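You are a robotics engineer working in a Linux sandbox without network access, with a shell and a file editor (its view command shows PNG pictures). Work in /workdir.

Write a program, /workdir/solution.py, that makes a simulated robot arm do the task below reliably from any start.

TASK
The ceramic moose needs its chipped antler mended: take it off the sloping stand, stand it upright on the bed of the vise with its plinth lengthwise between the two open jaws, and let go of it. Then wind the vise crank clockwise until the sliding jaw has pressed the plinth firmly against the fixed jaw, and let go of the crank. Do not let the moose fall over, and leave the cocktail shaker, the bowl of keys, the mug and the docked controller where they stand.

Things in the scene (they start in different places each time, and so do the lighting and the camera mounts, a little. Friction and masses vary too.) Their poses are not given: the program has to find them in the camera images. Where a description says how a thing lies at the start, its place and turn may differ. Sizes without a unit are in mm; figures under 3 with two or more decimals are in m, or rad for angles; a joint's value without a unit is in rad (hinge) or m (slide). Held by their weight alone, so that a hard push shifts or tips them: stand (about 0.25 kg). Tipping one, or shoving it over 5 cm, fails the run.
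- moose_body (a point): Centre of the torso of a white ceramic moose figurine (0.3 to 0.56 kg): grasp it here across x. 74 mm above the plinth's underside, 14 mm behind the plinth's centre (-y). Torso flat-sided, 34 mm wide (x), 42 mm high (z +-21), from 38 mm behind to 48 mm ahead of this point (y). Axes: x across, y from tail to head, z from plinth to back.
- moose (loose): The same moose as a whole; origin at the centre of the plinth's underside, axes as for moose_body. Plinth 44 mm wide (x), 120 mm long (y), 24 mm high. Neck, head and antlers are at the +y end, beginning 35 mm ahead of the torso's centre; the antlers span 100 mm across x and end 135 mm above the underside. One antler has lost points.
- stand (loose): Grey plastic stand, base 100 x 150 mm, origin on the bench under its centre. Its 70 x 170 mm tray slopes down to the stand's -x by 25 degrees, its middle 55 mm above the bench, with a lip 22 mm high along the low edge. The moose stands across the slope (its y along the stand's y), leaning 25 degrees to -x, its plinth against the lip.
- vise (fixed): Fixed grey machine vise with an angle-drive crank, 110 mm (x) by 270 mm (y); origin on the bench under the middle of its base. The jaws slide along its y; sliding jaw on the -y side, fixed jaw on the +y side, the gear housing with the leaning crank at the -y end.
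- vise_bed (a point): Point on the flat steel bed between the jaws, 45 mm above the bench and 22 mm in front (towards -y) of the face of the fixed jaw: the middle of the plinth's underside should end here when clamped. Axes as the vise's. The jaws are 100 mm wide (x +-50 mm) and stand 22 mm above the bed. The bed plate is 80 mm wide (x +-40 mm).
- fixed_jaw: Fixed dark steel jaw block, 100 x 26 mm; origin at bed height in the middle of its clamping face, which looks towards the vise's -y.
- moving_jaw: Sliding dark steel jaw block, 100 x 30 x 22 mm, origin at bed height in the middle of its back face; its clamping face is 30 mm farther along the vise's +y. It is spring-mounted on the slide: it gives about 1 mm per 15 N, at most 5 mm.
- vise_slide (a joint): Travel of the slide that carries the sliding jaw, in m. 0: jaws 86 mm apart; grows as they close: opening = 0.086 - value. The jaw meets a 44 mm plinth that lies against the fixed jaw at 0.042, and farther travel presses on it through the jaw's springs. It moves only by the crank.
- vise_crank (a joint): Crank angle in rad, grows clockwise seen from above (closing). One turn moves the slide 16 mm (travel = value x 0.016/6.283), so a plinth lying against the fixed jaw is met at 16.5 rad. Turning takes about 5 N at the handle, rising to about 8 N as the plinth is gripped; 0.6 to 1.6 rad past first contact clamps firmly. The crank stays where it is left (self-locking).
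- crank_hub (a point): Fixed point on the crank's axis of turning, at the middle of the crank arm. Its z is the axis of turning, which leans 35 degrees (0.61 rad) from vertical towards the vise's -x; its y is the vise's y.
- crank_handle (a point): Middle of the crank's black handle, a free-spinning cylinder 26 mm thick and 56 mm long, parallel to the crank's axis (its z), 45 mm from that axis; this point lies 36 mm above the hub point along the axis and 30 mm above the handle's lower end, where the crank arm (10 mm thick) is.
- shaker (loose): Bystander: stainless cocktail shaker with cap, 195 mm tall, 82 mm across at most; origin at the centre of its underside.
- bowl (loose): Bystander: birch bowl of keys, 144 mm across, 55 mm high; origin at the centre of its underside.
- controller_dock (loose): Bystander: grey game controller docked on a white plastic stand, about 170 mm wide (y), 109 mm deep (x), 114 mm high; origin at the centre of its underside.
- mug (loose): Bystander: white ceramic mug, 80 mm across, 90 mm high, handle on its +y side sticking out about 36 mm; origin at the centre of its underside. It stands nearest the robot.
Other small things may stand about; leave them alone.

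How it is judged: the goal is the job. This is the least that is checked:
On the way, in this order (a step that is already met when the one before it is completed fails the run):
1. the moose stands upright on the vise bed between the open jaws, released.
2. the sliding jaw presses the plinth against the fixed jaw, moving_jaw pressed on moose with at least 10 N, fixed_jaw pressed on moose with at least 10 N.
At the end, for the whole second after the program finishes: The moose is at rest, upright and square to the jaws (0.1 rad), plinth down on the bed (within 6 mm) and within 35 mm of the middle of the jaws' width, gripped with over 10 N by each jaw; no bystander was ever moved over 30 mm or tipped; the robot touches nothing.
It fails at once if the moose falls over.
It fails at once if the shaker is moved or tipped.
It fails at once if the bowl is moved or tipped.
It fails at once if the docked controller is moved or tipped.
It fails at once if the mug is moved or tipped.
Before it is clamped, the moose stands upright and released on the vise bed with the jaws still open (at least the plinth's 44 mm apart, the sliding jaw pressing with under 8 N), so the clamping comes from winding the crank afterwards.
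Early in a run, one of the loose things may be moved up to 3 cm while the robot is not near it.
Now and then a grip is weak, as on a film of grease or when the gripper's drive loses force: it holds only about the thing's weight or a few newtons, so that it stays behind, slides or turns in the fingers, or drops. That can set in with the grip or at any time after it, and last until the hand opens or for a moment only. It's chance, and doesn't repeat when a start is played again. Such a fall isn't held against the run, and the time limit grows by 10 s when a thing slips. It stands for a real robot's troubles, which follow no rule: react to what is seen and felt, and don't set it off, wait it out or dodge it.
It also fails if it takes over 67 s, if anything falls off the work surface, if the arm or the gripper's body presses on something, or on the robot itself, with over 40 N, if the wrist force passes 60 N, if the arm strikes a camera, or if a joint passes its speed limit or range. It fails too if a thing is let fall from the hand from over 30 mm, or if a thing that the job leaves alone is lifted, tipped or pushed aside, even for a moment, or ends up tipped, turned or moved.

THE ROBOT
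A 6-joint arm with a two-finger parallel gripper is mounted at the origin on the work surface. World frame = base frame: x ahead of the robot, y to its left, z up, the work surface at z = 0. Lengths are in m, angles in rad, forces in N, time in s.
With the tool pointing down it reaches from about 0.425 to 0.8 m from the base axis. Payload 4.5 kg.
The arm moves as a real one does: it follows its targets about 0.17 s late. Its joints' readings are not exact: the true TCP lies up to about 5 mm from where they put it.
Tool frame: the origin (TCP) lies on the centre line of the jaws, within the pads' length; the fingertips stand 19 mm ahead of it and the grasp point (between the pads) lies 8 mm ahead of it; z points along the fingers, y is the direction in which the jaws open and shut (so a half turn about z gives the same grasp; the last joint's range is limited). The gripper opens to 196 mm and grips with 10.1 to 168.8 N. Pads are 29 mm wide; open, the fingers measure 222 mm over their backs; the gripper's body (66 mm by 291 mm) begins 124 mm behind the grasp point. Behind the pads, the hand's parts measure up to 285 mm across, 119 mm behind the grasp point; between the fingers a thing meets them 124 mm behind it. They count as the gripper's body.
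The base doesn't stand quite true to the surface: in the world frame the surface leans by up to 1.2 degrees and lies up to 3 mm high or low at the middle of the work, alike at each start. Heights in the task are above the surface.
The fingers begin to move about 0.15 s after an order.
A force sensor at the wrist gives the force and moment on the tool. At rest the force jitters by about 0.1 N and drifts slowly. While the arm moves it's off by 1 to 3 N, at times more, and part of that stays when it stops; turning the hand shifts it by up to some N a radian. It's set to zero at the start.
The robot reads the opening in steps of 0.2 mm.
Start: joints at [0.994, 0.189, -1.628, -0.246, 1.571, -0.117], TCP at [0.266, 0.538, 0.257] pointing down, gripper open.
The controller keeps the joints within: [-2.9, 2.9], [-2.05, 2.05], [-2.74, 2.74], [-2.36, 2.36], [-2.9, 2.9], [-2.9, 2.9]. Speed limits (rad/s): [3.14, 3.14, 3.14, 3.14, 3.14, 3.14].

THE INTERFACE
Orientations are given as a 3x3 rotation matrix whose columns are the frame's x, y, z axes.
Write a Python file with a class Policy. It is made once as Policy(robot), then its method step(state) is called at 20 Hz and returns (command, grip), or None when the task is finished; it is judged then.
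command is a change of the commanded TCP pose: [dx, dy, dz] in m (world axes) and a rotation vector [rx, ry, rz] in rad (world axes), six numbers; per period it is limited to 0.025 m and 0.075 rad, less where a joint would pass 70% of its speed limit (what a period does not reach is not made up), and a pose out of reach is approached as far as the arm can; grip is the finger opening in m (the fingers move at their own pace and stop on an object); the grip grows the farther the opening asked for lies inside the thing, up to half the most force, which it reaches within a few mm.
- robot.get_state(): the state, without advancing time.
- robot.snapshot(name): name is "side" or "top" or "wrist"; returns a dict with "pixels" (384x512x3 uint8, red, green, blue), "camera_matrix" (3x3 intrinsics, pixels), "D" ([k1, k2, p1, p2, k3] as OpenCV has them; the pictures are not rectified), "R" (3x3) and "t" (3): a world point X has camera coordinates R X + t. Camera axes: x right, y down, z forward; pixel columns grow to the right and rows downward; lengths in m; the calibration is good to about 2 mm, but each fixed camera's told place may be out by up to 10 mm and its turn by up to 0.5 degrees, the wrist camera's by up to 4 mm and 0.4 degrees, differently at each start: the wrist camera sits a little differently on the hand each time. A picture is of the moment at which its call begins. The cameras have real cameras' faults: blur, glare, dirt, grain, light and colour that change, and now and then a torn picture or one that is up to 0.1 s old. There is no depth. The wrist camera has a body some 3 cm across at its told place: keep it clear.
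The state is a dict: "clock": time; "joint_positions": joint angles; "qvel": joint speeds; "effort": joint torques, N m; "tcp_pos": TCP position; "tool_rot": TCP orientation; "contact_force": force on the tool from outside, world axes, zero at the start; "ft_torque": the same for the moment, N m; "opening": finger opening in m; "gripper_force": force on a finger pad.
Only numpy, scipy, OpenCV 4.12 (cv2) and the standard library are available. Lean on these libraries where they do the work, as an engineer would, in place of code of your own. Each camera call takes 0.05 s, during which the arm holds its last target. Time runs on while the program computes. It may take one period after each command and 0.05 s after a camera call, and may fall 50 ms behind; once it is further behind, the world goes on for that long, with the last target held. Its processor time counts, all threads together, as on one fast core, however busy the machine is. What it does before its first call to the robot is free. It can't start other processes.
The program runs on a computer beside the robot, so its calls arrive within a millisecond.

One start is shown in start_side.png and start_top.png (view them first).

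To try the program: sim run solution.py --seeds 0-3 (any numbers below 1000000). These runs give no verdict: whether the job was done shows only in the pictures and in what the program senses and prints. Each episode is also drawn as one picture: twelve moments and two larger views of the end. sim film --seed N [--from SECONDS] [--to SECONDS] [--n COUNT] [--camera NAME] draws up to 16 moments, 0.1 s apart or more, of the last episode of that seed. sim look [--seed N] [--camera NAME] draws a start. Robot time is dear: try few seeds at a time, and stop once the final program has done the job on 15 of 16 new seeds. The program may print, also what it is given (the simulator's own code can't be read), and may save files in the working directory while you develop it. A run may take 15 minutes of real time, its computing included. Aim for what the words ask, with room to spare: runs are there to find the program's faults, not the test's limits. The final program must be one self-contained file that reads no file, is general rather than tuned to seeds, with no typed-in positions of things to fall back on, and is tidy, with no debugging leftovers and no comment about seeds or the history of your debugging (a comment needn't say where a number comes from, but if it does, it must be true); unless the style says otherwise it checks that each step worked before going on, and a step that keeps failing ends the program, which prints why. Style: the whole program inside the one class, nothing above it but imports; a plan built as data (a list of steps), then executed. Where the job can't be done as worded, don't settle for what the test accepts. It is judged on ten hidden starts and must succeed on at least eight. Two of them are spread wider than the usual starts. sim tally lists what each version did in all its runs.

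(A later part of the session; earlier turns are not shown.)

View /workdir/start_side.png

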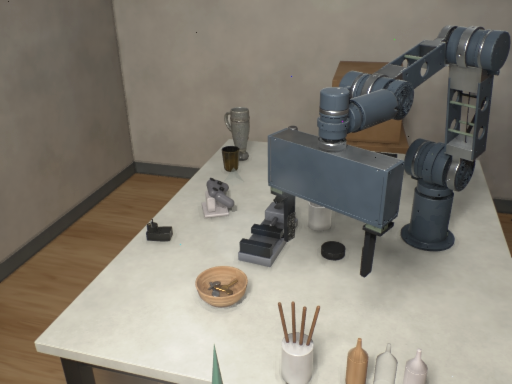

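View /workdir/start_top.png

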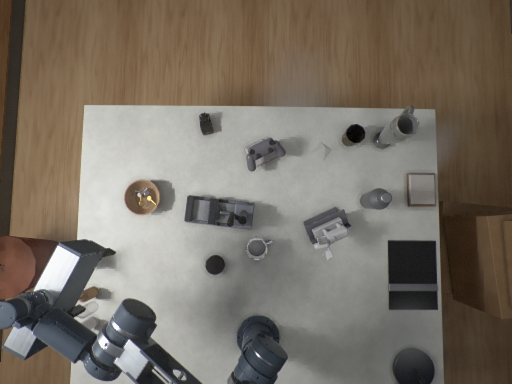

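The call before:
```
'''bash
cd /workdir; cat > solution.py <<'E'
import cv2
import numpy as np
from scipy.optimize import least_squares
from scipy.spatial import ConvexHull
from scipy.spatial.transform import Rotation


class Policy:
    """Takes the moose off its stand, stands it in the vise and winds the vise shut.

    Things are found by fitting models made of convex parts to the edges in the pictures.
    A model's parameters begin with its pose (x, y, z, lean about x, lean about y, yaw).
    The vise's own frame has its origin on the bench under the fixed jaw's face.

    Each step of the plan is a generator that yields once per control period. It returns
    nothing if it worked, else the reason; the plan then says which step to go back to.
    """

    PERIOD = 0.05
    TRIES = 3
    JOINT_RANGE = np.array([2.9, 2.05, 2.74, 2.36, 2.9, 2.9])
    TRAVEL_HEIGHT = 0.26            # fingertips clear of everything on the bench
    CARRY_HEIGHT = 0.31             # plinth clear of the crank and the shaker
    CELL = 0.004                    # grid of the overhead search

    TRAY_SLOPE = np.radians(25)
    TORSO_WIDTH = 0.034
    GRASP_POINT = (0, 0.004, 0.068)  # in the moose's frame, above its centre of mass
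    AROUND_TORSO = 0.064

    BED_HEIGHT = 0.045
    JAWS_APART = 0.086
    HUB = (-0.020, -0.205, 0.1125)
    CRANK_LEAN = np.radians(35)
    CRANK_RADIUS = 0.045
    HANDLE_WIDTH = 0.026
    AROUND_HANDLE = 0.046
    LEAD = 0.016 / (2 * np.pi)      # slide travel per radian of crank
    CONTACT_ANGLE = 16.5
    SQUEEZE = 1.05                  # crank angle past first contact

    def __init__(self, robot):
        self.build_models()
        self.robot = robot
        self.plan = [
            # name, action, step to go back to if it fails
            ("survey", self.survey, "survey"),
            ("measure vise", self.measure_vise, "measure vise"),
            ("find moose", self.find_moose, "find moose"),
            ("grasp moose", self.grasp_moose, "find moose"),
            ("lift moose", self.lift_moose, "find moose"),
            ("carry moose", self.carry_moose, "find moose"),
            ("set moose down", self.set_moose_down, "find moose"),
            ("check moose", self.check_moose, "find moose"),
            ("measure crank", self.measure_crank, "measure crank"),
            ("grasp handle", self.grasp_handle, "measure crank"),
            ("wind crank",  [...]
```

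View /workdir/z.png

```text
1    0  [0.35, 0.22, 0.19]     2  [0.4, 0.25, 0.21]  
2    1  [0.48, 0.25, 0.2]     0  [0.43, 0.17, 0.16]  
3    3  [0.56, 0.37, 0.28]     2  [0.51, 0.31, 0.28]  
4    0  [0.52, 0.32, 0.24]     1  [0.43, 0.17, 0.17]  
5    3  [0.4, 0.21, 0.2]     4  [0.36, 0.16, 0.12]  
6    1  [0.45, 0.21, 0.2]     0  [0.49, 0.19, 0.15]  
9    8  [0.42, 0.28, 0.23]     3  [0.35, 0.18, 0.14]  
10    5  [0.52, 0.23, 0.23]     2  [0.58, 0.19, 0.15]  
11    6  [0.48, 0.25, 0.24]     1  [0.49, 0.22, 0.19]  
12    2  [0.5, 0.27, 0.18]     2  [0.52, 0.18, 0.16]  
13    3  [0.53, 0.22, 0.18]     2  [0.44, 0.22, 0.22]  
14    2  [0.29, 0.19, 0.18]     1  [0.55, 0.19, 0.14]  
15    4  [0.51, 0.23, 0.22]     5  [0.4, 0.22, 0.17]  
16    0  [0.48, 0.26, 0.21]     0  [0.45, 0.17, 0.15]  
17    1  [0.52, 0.27, 0.2]     1  [0.37, 0.26, 0.15]  
18    3  [0.46, 0.31, 0.21]     0  [0.5, 0.17, 0.13]  
19    2  [0.54, 0.28, 0.23]     5  [0.4, 0.14, 0.14]  
20    6  [0.45, 0.18, 0.17]     3  [0.52, 0.17, 0.17]  
21    7  [0.47, 0.24, 0.24]     2  [0.52, 0.2, 0.17]  
22    4  [0.48, 0.26, 0.2]     1  [0.34, 0.25, 0.19]  
23    4  [0.46, 0.24, 0.23]     0  [0.5, 0.24, 0.2]  
24    1  [0.53, 0.24, 0.19]     3  [0.46, 0.18, 0.14]  
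25    1  [0.48, 0.27, 0.25]     0  [0.46, 0.14, 0.13]  
26    1  [0.47, 0.24, 0.24]     1  [0.46, 0.27, 0.2]  
27    1  [0.51, 0.24, 0.24]     1  [0.39, 0.24, 0.2]  
28    3  [0.41, 0.27, 0.19]     1  [0.47, 0.22, 0.21]  
29    1  [0.45, 0.24, 0.21]     4  [0.39, 0.2, 0.19]  
30    3  [0.48, 0.24, 0.2]     0  [0.44, 0.14, 0.14]  
31    1  [0.43, 0.21, 0.18]     3  [0.52, 0.26, 0.21]  
32    4  [0.45, 0.22, 0.19]     1  [0.44, 0.18, 0.15]  
33    2  [0.55, 0.27, 0.26]     1  [0.55, 0.2, 0.19]  
34    5  [0.46, 0.24, 0.21]     2  [0.49, 0.18, 0.15]  
35    4  [0.39, 0.2, 0.15]     0  [0.43, 0.13, 0.13]  
36    4  [0.45, 0.2, 0.19]     3  [0.43, 0.18, 0.17]  
37   10  [0.48, 0.28, 0.19]     3  [0.44, 0.2, 0.19]  
38    7  [0.48, 0.24, 0.22]     1  [0.43, 0.18, 0.18]  
39    1  [0.46, 0.27, 0.21]     1  [0.51, 0.17, 0.13]  
40    1  [0.5, 0.21, 0.2]     1  [0.35, 0.23, 0.2]  
41    5  [0.47, 0.28, 0.22]     1  [0.47, 0.21, 0.16]  
42    7  [0.28, 0.2, 0.15]     3  [0.42, 0.2, 0.13]  
43    4  [0.51, 0.25, 0.18]     1  [0.44, 0.14, 0.13]  
44   21  [0.33, 0.22, 0.17]     1  [0.48, 0.19, 0.17]  
45    7  [0.38, 0.22, 0.2]     1  [0.57, 0.2, 0.2]  
46    3  [0.53, 0.24, 0.23]     2  [0.31, 0.14, 0.14]  
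47    2  [0.36, 0.22, 0.2]     1  [0.3, 0.2, 0.13]  
48    4  [0.46, 0.2, 0.17]     3  [0.48, 0.17, 0.13]  
00481ceb 0.56 vise [ 0.6034  0.378  -0.002   0.0051  0.002  -0.3339  0.0001  3.4579] 0.46158522 [0.4613 0.4614 0.4614 0.4614 0.4614 0.4615 0.4616]
00481ceb 0.53 stand [ 0.5946 -0.1022 -0.0043 -0.0008  0.0012  0.2073  0.0117] 0.36558205
00481ceb 0.12 confirm [ 0.5945 -0.1019 -0.0017  0.0027  0.0074  0.2043  0.0115] [ 0.5969 -0.1021 -0.0058  0.0006  0.012   0.2026  0.0117] 0.002585157996429427 [0.2908 0.3169]
00481ceb 0.07 in hand [ 0.0007 -0.0006  0.0019 -0.0032  0.      0.    ] [ 0.0005 -0.0435 -0.0138 -0.1203  0.      0.    ] [0.234  0.2211]
00481ceb 0.09 in hand [ 0.0001 -0.0001  0.0039 -0.0026  0.      0.    ] [ 0.     -0.0383  0.0123 -0.1197  0.      0.    ] [0.2248 0.2293]
00481ceb 0.08 in hand [0.0008 0.0004 0.0001 0.017  0.     0.    ] [ 0.0005 -0.0471  0.0076 -0.1733  0.      0.    ] [0.2483 0.2215]
00481ceb 0.06 crank [ 0.0004 -0.0002 -0.0001  0.      0.      0.      0.      0.003 ] 0.59403265
jaw 0.03300000000000004
00481ceb 0.07 on bed [-0.004  -0.0284  0.0447  1.     -0.0046 -0.0005] 0.24853621
00481ceb 0.06 crank [ 0.0005 -0.0002 -0.0001  0.      0.      0.      0.      0.0054] 0.6038455
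jaw 0.04200000000000005
00481ceb 0.06 on bed [-0.0039 -0.0233  0.045   1.     -0.0025 -0.0006] 0.19480394
empty
00481ceb 0.07 on bed [-0.0438  0.0014  0.0447  0.9539 -0.3001  0.0001] 0.07438408
008cce8d 0.57 vise [ 0.5736  0.2807 -0.0019  0.0081  0.0018  0.1536  0.0116  1.7192] 0.46417263 [0.4609 0.461  0.4612 0.4612 0.4612 0.4614 0.4642]
008cce8d 0.53 stand [ 0.6267 -0.2199 -0.0051  0.0014  0.0073 -0.3    -0.0002] 0.37280285
008cce8d 0.13 confirm [ 0.6268 -0.2198 -0.0054  0.0067  0.0155 -0.3015 -0.0002] [ 0.628  -0.22   -0.0058  0.0068  0.0106 -0.3023 -0.0002] 0.0010010606823600908 [0.4197 0.4214]
00a5aad9 0.54 vise [ 0.4973 -0.0398 -0.0071  0.0067  0.0031 -0.1444  0.0223  6.0085] 0.5348949 [0.3265 0.5347 0.5348 0.5348 0.5348 0.5349 0.5349]
00a5aad9 0.51 stand [ 0.5413  0.2832 -0.0032  0.0068  0.0146 -0.4131  0.005 ] 0.4888989
00a5aad9 0.12 confirm [ 0.5411  0.2832 -0.0016  0.0144  0.0196 -0.4094  0.0052] [ 0.5436  0.2806 -0.0041  0.0061  0.009  -0.4113  0.0055] 0.0028579254193991945 [0.3727 0.4219]
00b75acd 0.52 vise [ 0.6538  0.2689 -0.0048  0.0053  0.0042  0.2237  0.0117  1.8159] 0.4865848 [0.4864 0.4864 0.4864 0.4865 0.4865 0.4865 0.4866]
00b75acd 0.46 stand [ 0.6796 -0.2325 -0.0075 -0.0005 -0.0034  0.0859  0.0043] 0.33936265
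00b75acd 0.12 confirm [ 0.6797 -0.2317 -0.0045  0.0025 -0.004   0.0865  0.0039] [ 0.682  -0.232  -0.0082  0.0038  0.0041  0.0854  0.0048] 0.0026629570822192493 [0.3085 0.3452]
0117ea1c 0.53 vise [ 0.6174  0.2307 -0.0071  0.0078  0.0036 -0.2874  0.0175  4.2727] 0.5298229 [0.3027 0.5289 0.529  0.529  0.5292 0.5293 0.5298]
0117ea1c 0.46 stand [ 0.572  -0.2885 -0.0093  0.003   0.0046 -0.2922  0.014 ] 0.41232902
0117ea1c 0.11 confirm [ 0.5726 -0.2882 -0.0061  0.0048  0.0026 -0.2939  0.014 ] [ 0.575  -0.289  -0.0096  0.0068  0.0059 -0.3018  0.0132] 0.002984122009206008 [0.3135 0.3486]
0117ea1c 0.07 in hand [ 0.0008 -0.0018  0.0009 -0.0124  0.      0.    ] [ 0.0005 -0.0384  0.0063 -0.1112  0.      0.    ] [0.2287 0.2206]
0117ea1c 0.08 in hand [ 0.0016 -0.0016 -0.0001 -0.0097  0.      0.    ] [ 0.001  -0.0383  0.0062 -0.1115  0.      0.    ] [0.3127 0.3325]
0117ea1c 0.09 in hand [ 0.0015 -0.0009 -0.0006 -0.0009  0.      0.    ] [-0.     -0.0438 -0.002  -0.1317  0.      0.    ] [0.3333 0.2097]
0117ea1c 0.05 crank [ 0.0004 -0.0001 -0.0001  0.      0.      0.      0.     -0.0019] 0.616508
jaw 0.03900000000000005
0117ea1c 0.06 on bed [-0.0006 -0.028   0.0441  1.     -0.0086  0.0006] 0.34921098
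0117ea1c 0.05 crank [ 0.0005 -0.0001 -0.0002  0.      0.      0.      0.     -1.2414] 0.65519106
jaw 0.04350000000000005
0117ea1c 0.06 on bed [-0.0009 -0.0225  0.0442  0.9999 -0.0157  0.0005] 0.32619458
empty
0117ea1c 0.07 on bed [ 0.0015 -0.0471  0.0449  0.957   0.2899  0.    ] 0.0866142
013d6d1a 0.53 vise [ 0.3903 -0.1891 -0.01    0.005  -0.0001  0.3203  0.008   0.2336] 0.5612064 [0.559  0.5607 0.5607 0.5608 0.561  0.5612 0.5612]
013d6d1a 0.49 stand [ 0.4457  0.1386 -0.0055  0.0043  0.0086  0.3705  0.0104] 0.44251135
013d6d1a 0.12 confirm [ 0.4454  0.1386 -0.0033  0.002   0.0083  0.3632  0.0104] [ 0.4524  0.1461 -0.0024  0.0014  0.0045  0.3686  0.0117] 0.010776605371449264 [0.0787 0.335 ]
013d6d1a 0.07 in hand [ 0.0016 -0.0001  0.0002  0.0125  0.      0.    ] [ 0.0011  0.0129 -0.0496 -0.4045  0.      0.    ] [0.2087 0.2802]
013d6d1a 0.08 in hand [ 0.0006  0.0028 -0.      0.0031  0.      0.    ] [ 0.0002  0.0224 -0.0509 -0.1798  0.      0.    ] [0.1767 0.3099]
013d6d1a 0.08 in hand [-0.0007 -0.0013  0.002  -0.0068  0.      0.    ] [ 0.0002  0.0369 -0.0025  0.5321  0.      0.    ] [0.0874 0.0736]
013d6d1a 0.05 crank [ 0.      0.     -0.0001  0.      0.      0.      0.     -0.0029] 0.6419123
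jaw 0.03800000000000005
013d6d1a 0.06 on bed [ 0.0175 -0.0277  0.045  -1.      0.0037  0.0005] 0.32841954
013d6d1a 0.05 crank [-0.0003  0.0002 -0.0002  0.      0.      0.      0.     -0.0049] 0.6422615
jaw 0.04300000000000005
013d6d1a 0.05 on bed [ 0.0177 -0.0226  0.0448 -0.9999 -0.0125  0.0005] 0.3243811
empty
013d6d1a 0.06 on bed [-0.0137 -0.0066  0.0449 -0.9972 -0.0747 -0.0002] 0.0668093
016d4775 0.48 vise [ 0.4297  0.3987 -0.0014 -0.0011  0.0017  0.3368  0.0211  5.6337] 0.42908087 [0.4061 0.426  0.4266 0.4268 0.4269 0.4287 0.4291]
016d4775 0.45 stand [ 0.4647 -0.0827 -0.0034 -0.0022  0.004  -0.1442  0.0168] 0.42541552
017184db 0.52 vise [ 0.6008 -0.1297 -0.0058  0.0069 -0.0045 -0.1591  0.01    0.9402] 0.5224238 [0.522  0.5221 0.5222 0.5223 0.5223 0.5224 0.5224]
017184db 0.45 stand [ 0.6457  0.1692 -0.0009  0.0023  0.0066 -0.4449 -0.0084] 0.4401229
017184db 0.11 confirm [ 0.6455  0.169  -0.0013  0.0066  0.011  -0.4424 -0.0079] [ 0.6468  0.1677 -0.0033  0.007   0.0106 -0.4448 -0.0071] 0.0017398727283790786 [0.437  0.4299]
01788f71 0.51 vise [ 0.4847  0.338  -0.0043  0.0005  0.0057 -0.3228  0.0029  5.7926] 0.41071254 [0.191  0.2953 0.3096 0.3164 0.372  0.4097 0.4107]
01788f71 0.42 stand [ 0.449  -0.1515 -0.0073  0.0016  0.0075 -0.3317 -0.0051] 0.4611629
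01788f71 0.11 confirm [ 0.451  -0.1514 -0.001   0.0092  0.009  -0.3316 -0.0066] [ 0.4538 -0.1489 -0.0047  0.0068  0.0108 -0.3274 -0.005 ] 0.005340107829617823 [0.4153 0.4774]
01788f71 0.06 in hand [ 0.0011  0.005  -0.0062 -0.0233  0.      0.    ] [ 0.0007  0.0067 -0.012  -0.0658  0.      0.    ] [0.4444 0.4568]
01788f71 0.07 in hand [ 0.001   0.0059 -0.0076 -0.0279  0.      0.    ] [ 0.0008  0.0073 -0.0114 -0.0472  0.      0.    ] [0.4779 0.488 ]
01788f71 0.07 in hand [ 0.0012  0.0045 -0.0051 -0.0215  0.      0.    ] [ 0.0009  0.0063 -0.0101 -0.0445  0.      0.    ] [0.4718 0.4848]
01788f71 0.05 crank [ 0.0005 -0.0001 -0.      0.      0.      0.      0.      0.0007] 0.48019758
jaw 0.036500000000000046
01788f71 0.06 on bed [ 0.0142 -0.0294  0.0446 -1.     -0.0056  0.0006] 0.37046012
01788f71 0.05 crank [ 0.0004 -0.0006 -0.      0.      0.      0.      0.     -0.0932] 0.55029446
jaw 0.04200000000000005
01788f71 0.06 on bed [ 0.0139 -0.0231  0.0445 -0.9998 -0.021   0.0005] 0.3710062
empty
01788f71 0.06 on bed [-0.0152 -0.019   0.0453 -1.      0.007   0.0001] 0.13504317
01b03748 0.48 vise [ 0.5057 -0.2207 -0.0074  0.0073 -0.0013  0.3205  0.0186  4.298 ] 0.45989037 [0.4595 0.4595 0.4596 0.4596 0.4596 0.4597 0.4599]
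01b03748 0.49 stand [ 0.5527  0.1119 -0.0041  0.0014  0.0156 -0.0846  0.0085] 0.43853962
01b03748 0.10 confirm [ 0.5526  0.1116 -0.0026  0.0049  0.0154 -0.0821  0.009 ] [ 0.5536  0.1109 -0.0034  0.0039  0.0107 -0.0864  0.008 ] 0.001848884799966687 [0.3849 0.388 ]
01f138bf 0.49 vise [ 0.6075  0.0329 -0.0054  0.0048  0.003  -0.1206  0.0204  5.5108] 0.53380543 [0.2995 0.5314 0.5314 0.5315 0.5332 0.5336 0.5338]
01f138bf 0.44 stand [ 0.5468  0.3135 -0.0011 -0.002   0.0108  0.1519 -0.0069] 0.47287583
01f138bf 0.10 confirm [ 0.5468  0.3135 -0.0005 -0.002   0.0148  0.1527 -0.0068] [ 0.5481  0.3134 -0.0021  0.0005  0.0129  0.1531 -0.006 ] 0.0012555894388420362 [0.4155 0.4063]
0214f964 0.49 vise [ 0.4952 -0.0948 -0.009   0.0034 -0.0013  0.1475  0.0024  4.3377] 0.5215515 [0.5194 0.5203 0.5213 0.5213 0.5214 0.5214 0.5216]
0214f964 0.47 stand [ 0.5368  0.2195 -0.0032  0.0058  0.006  -0.3891  0.0119] 0.39989278
0214f964 0.11 confirm [ 0.5368  0.2192 -0.0005  0.0035 -0.0008 -0.3856  0.0112] [ 0.538   0.2173 -0.0041  0.0063  0.0089 -0.3901  0.0115] 0.0025493045491761265 [0.3294 0.3719]
fee8c993 0.49 vise [ 0.604  -0.0623 -0.0053  0.0057  0.001   0.0228 -0.0008  3.8322] 0.57327133 [0.5709 0.5709 0.5712 0.5715 0.5732 0.5732 0.5733]
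fee8c993 0.43 stand [ 0.5966  0.2557 -0.0027  0.0016  0.0082  0.4423  0.0055] 0.4608596
fee8c993 0.11 confirm [ 0.5962  0.2559 -0.0002 -0.003   0.0116  0.436   0.0054] [ 0.5977  0.256  -0.0017 -0.0022  0.0071  0.4356  0.0062] 0.0012741084358268366 [0.4411 0.4457]
ff707b8a 0.47 vise [ 0.5521  0.2907 -0.0048  0.0044  0.0014 -0.279   0.0139  3.1507] 0.5217363 [0.5212 0.5214 0.5214 0.5215 0.5215 0.5216 0.5217]
ff707b8a 0.43 stand [ 0.5555 -0.1993 -0.0068  0.0036  0.0019 -0.3985  0.0022] 0.37991524
ff707b8a 0.10 confirm [ 0.5557 -0.1991 -0.0055  0.0076  0.0034 -0.3982  0.0024] [ 0.5564 -0.1997 -0.0069  0.0061  0.0071 -0.401   0.0021] 0.0011224842369606705 [0.3607 0.3687]
ff7c9848 0.48 vise [ 0.475  -0.0294 -0.0051  0.0091 -0.0035  0.2573  0.0171  3.781 ] 0.57433575 [0.574  0.574  0.574  0.5741 0.5741 0.5741 0.5743]
ff7c9848 0.48 stand [ 0.5046  0.2641 -0.0035 -0.001   0.0098  0.19    0.0089] 0.41648906
ff7c9848 0.12 confirm [ 0.5043  0.2644 -0.0015  0.0008  0.0151  0.1933  0.0089] [ 0.5053  0.2641 -0.0017  0.0017  0.009   0.1978  0.0094] 0.0005193266851220061 [0.3672 0.3821]
ffeaf6f6 0.57 vise [ 0.6021  0.0196 -0.0069  0.0024  0.003  -0.1285  0.0042  5.3846] 0.524415 [0.5113 0.5211 0.5237 0.5238 0.524  0.5242 0.5244]
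ffeaf6f6 0.48 stand [ 0.5751  0.3075 -0.0014 -0.0014  0.0131 -0.2441  0.0093] 0.45748082
ffeaf6f6 0.12 confirm [ 0.5751  0.3074  0.0004  0.0036  0.0138 -0.2438  0.0096] [ 0.5774  0.3054 -0.0036  0.0029  0.0145 -0.243   0.0108] 0.0027334525172854813 [0.4154 0.4504]
ffeaf6f6 0.07 in hand [ 0.001  -0.0014  0.0017 -0.0093  0.      0.    ] [-0.0002 -0.0287 -0.0021 -0.0177  0.      0.    ] [0.244  0.2099]
ffeaf6f6 0.08 in hand [ 0.0015 -0.0011  0.0021 -0.0077  0.      0.    ] [ 0.0005 -0.0379  0.0118 -0.1156  0.      0.    ] [0.3118 0.3209]
ffeaf6f6 0.08 in hand [-0.0001  0.0015  0.0045  0.0162  0.      0.    ] [ 0.0005 -0.0425 -0.0016 -0.1227  0.      0.    ] [0.2542 0.2705]
ffeaf6f6 0.05 crank [ 0.0002  0.0001 -0.0001  0.      0.      0.      0.     -0.0039] 0.5857013
jaw 0.004500000000000018
ffeaf6f6 0.07 on bed [ 0.001  -0.028   0.0445  1.     -0.0022  0.0009] 0.34162182
ffeaf6f6 0.05 crank [ 0.0003 -0.0002 -0.0001  0.      0.      0.      0.      0.0017] 0.65471435
jaw 0.04300000000000005
ffeaf6f6 0.06 on bed [ 0.0011 -0.0235  0.0445  1.     -0.0035  0.0007] 0.31073928
empty
ffeaf6f6 0.07 on bed [ 0.0125 -0.0063  0.045   0.9889  0.1484 -0.    ] 0.10915138
```

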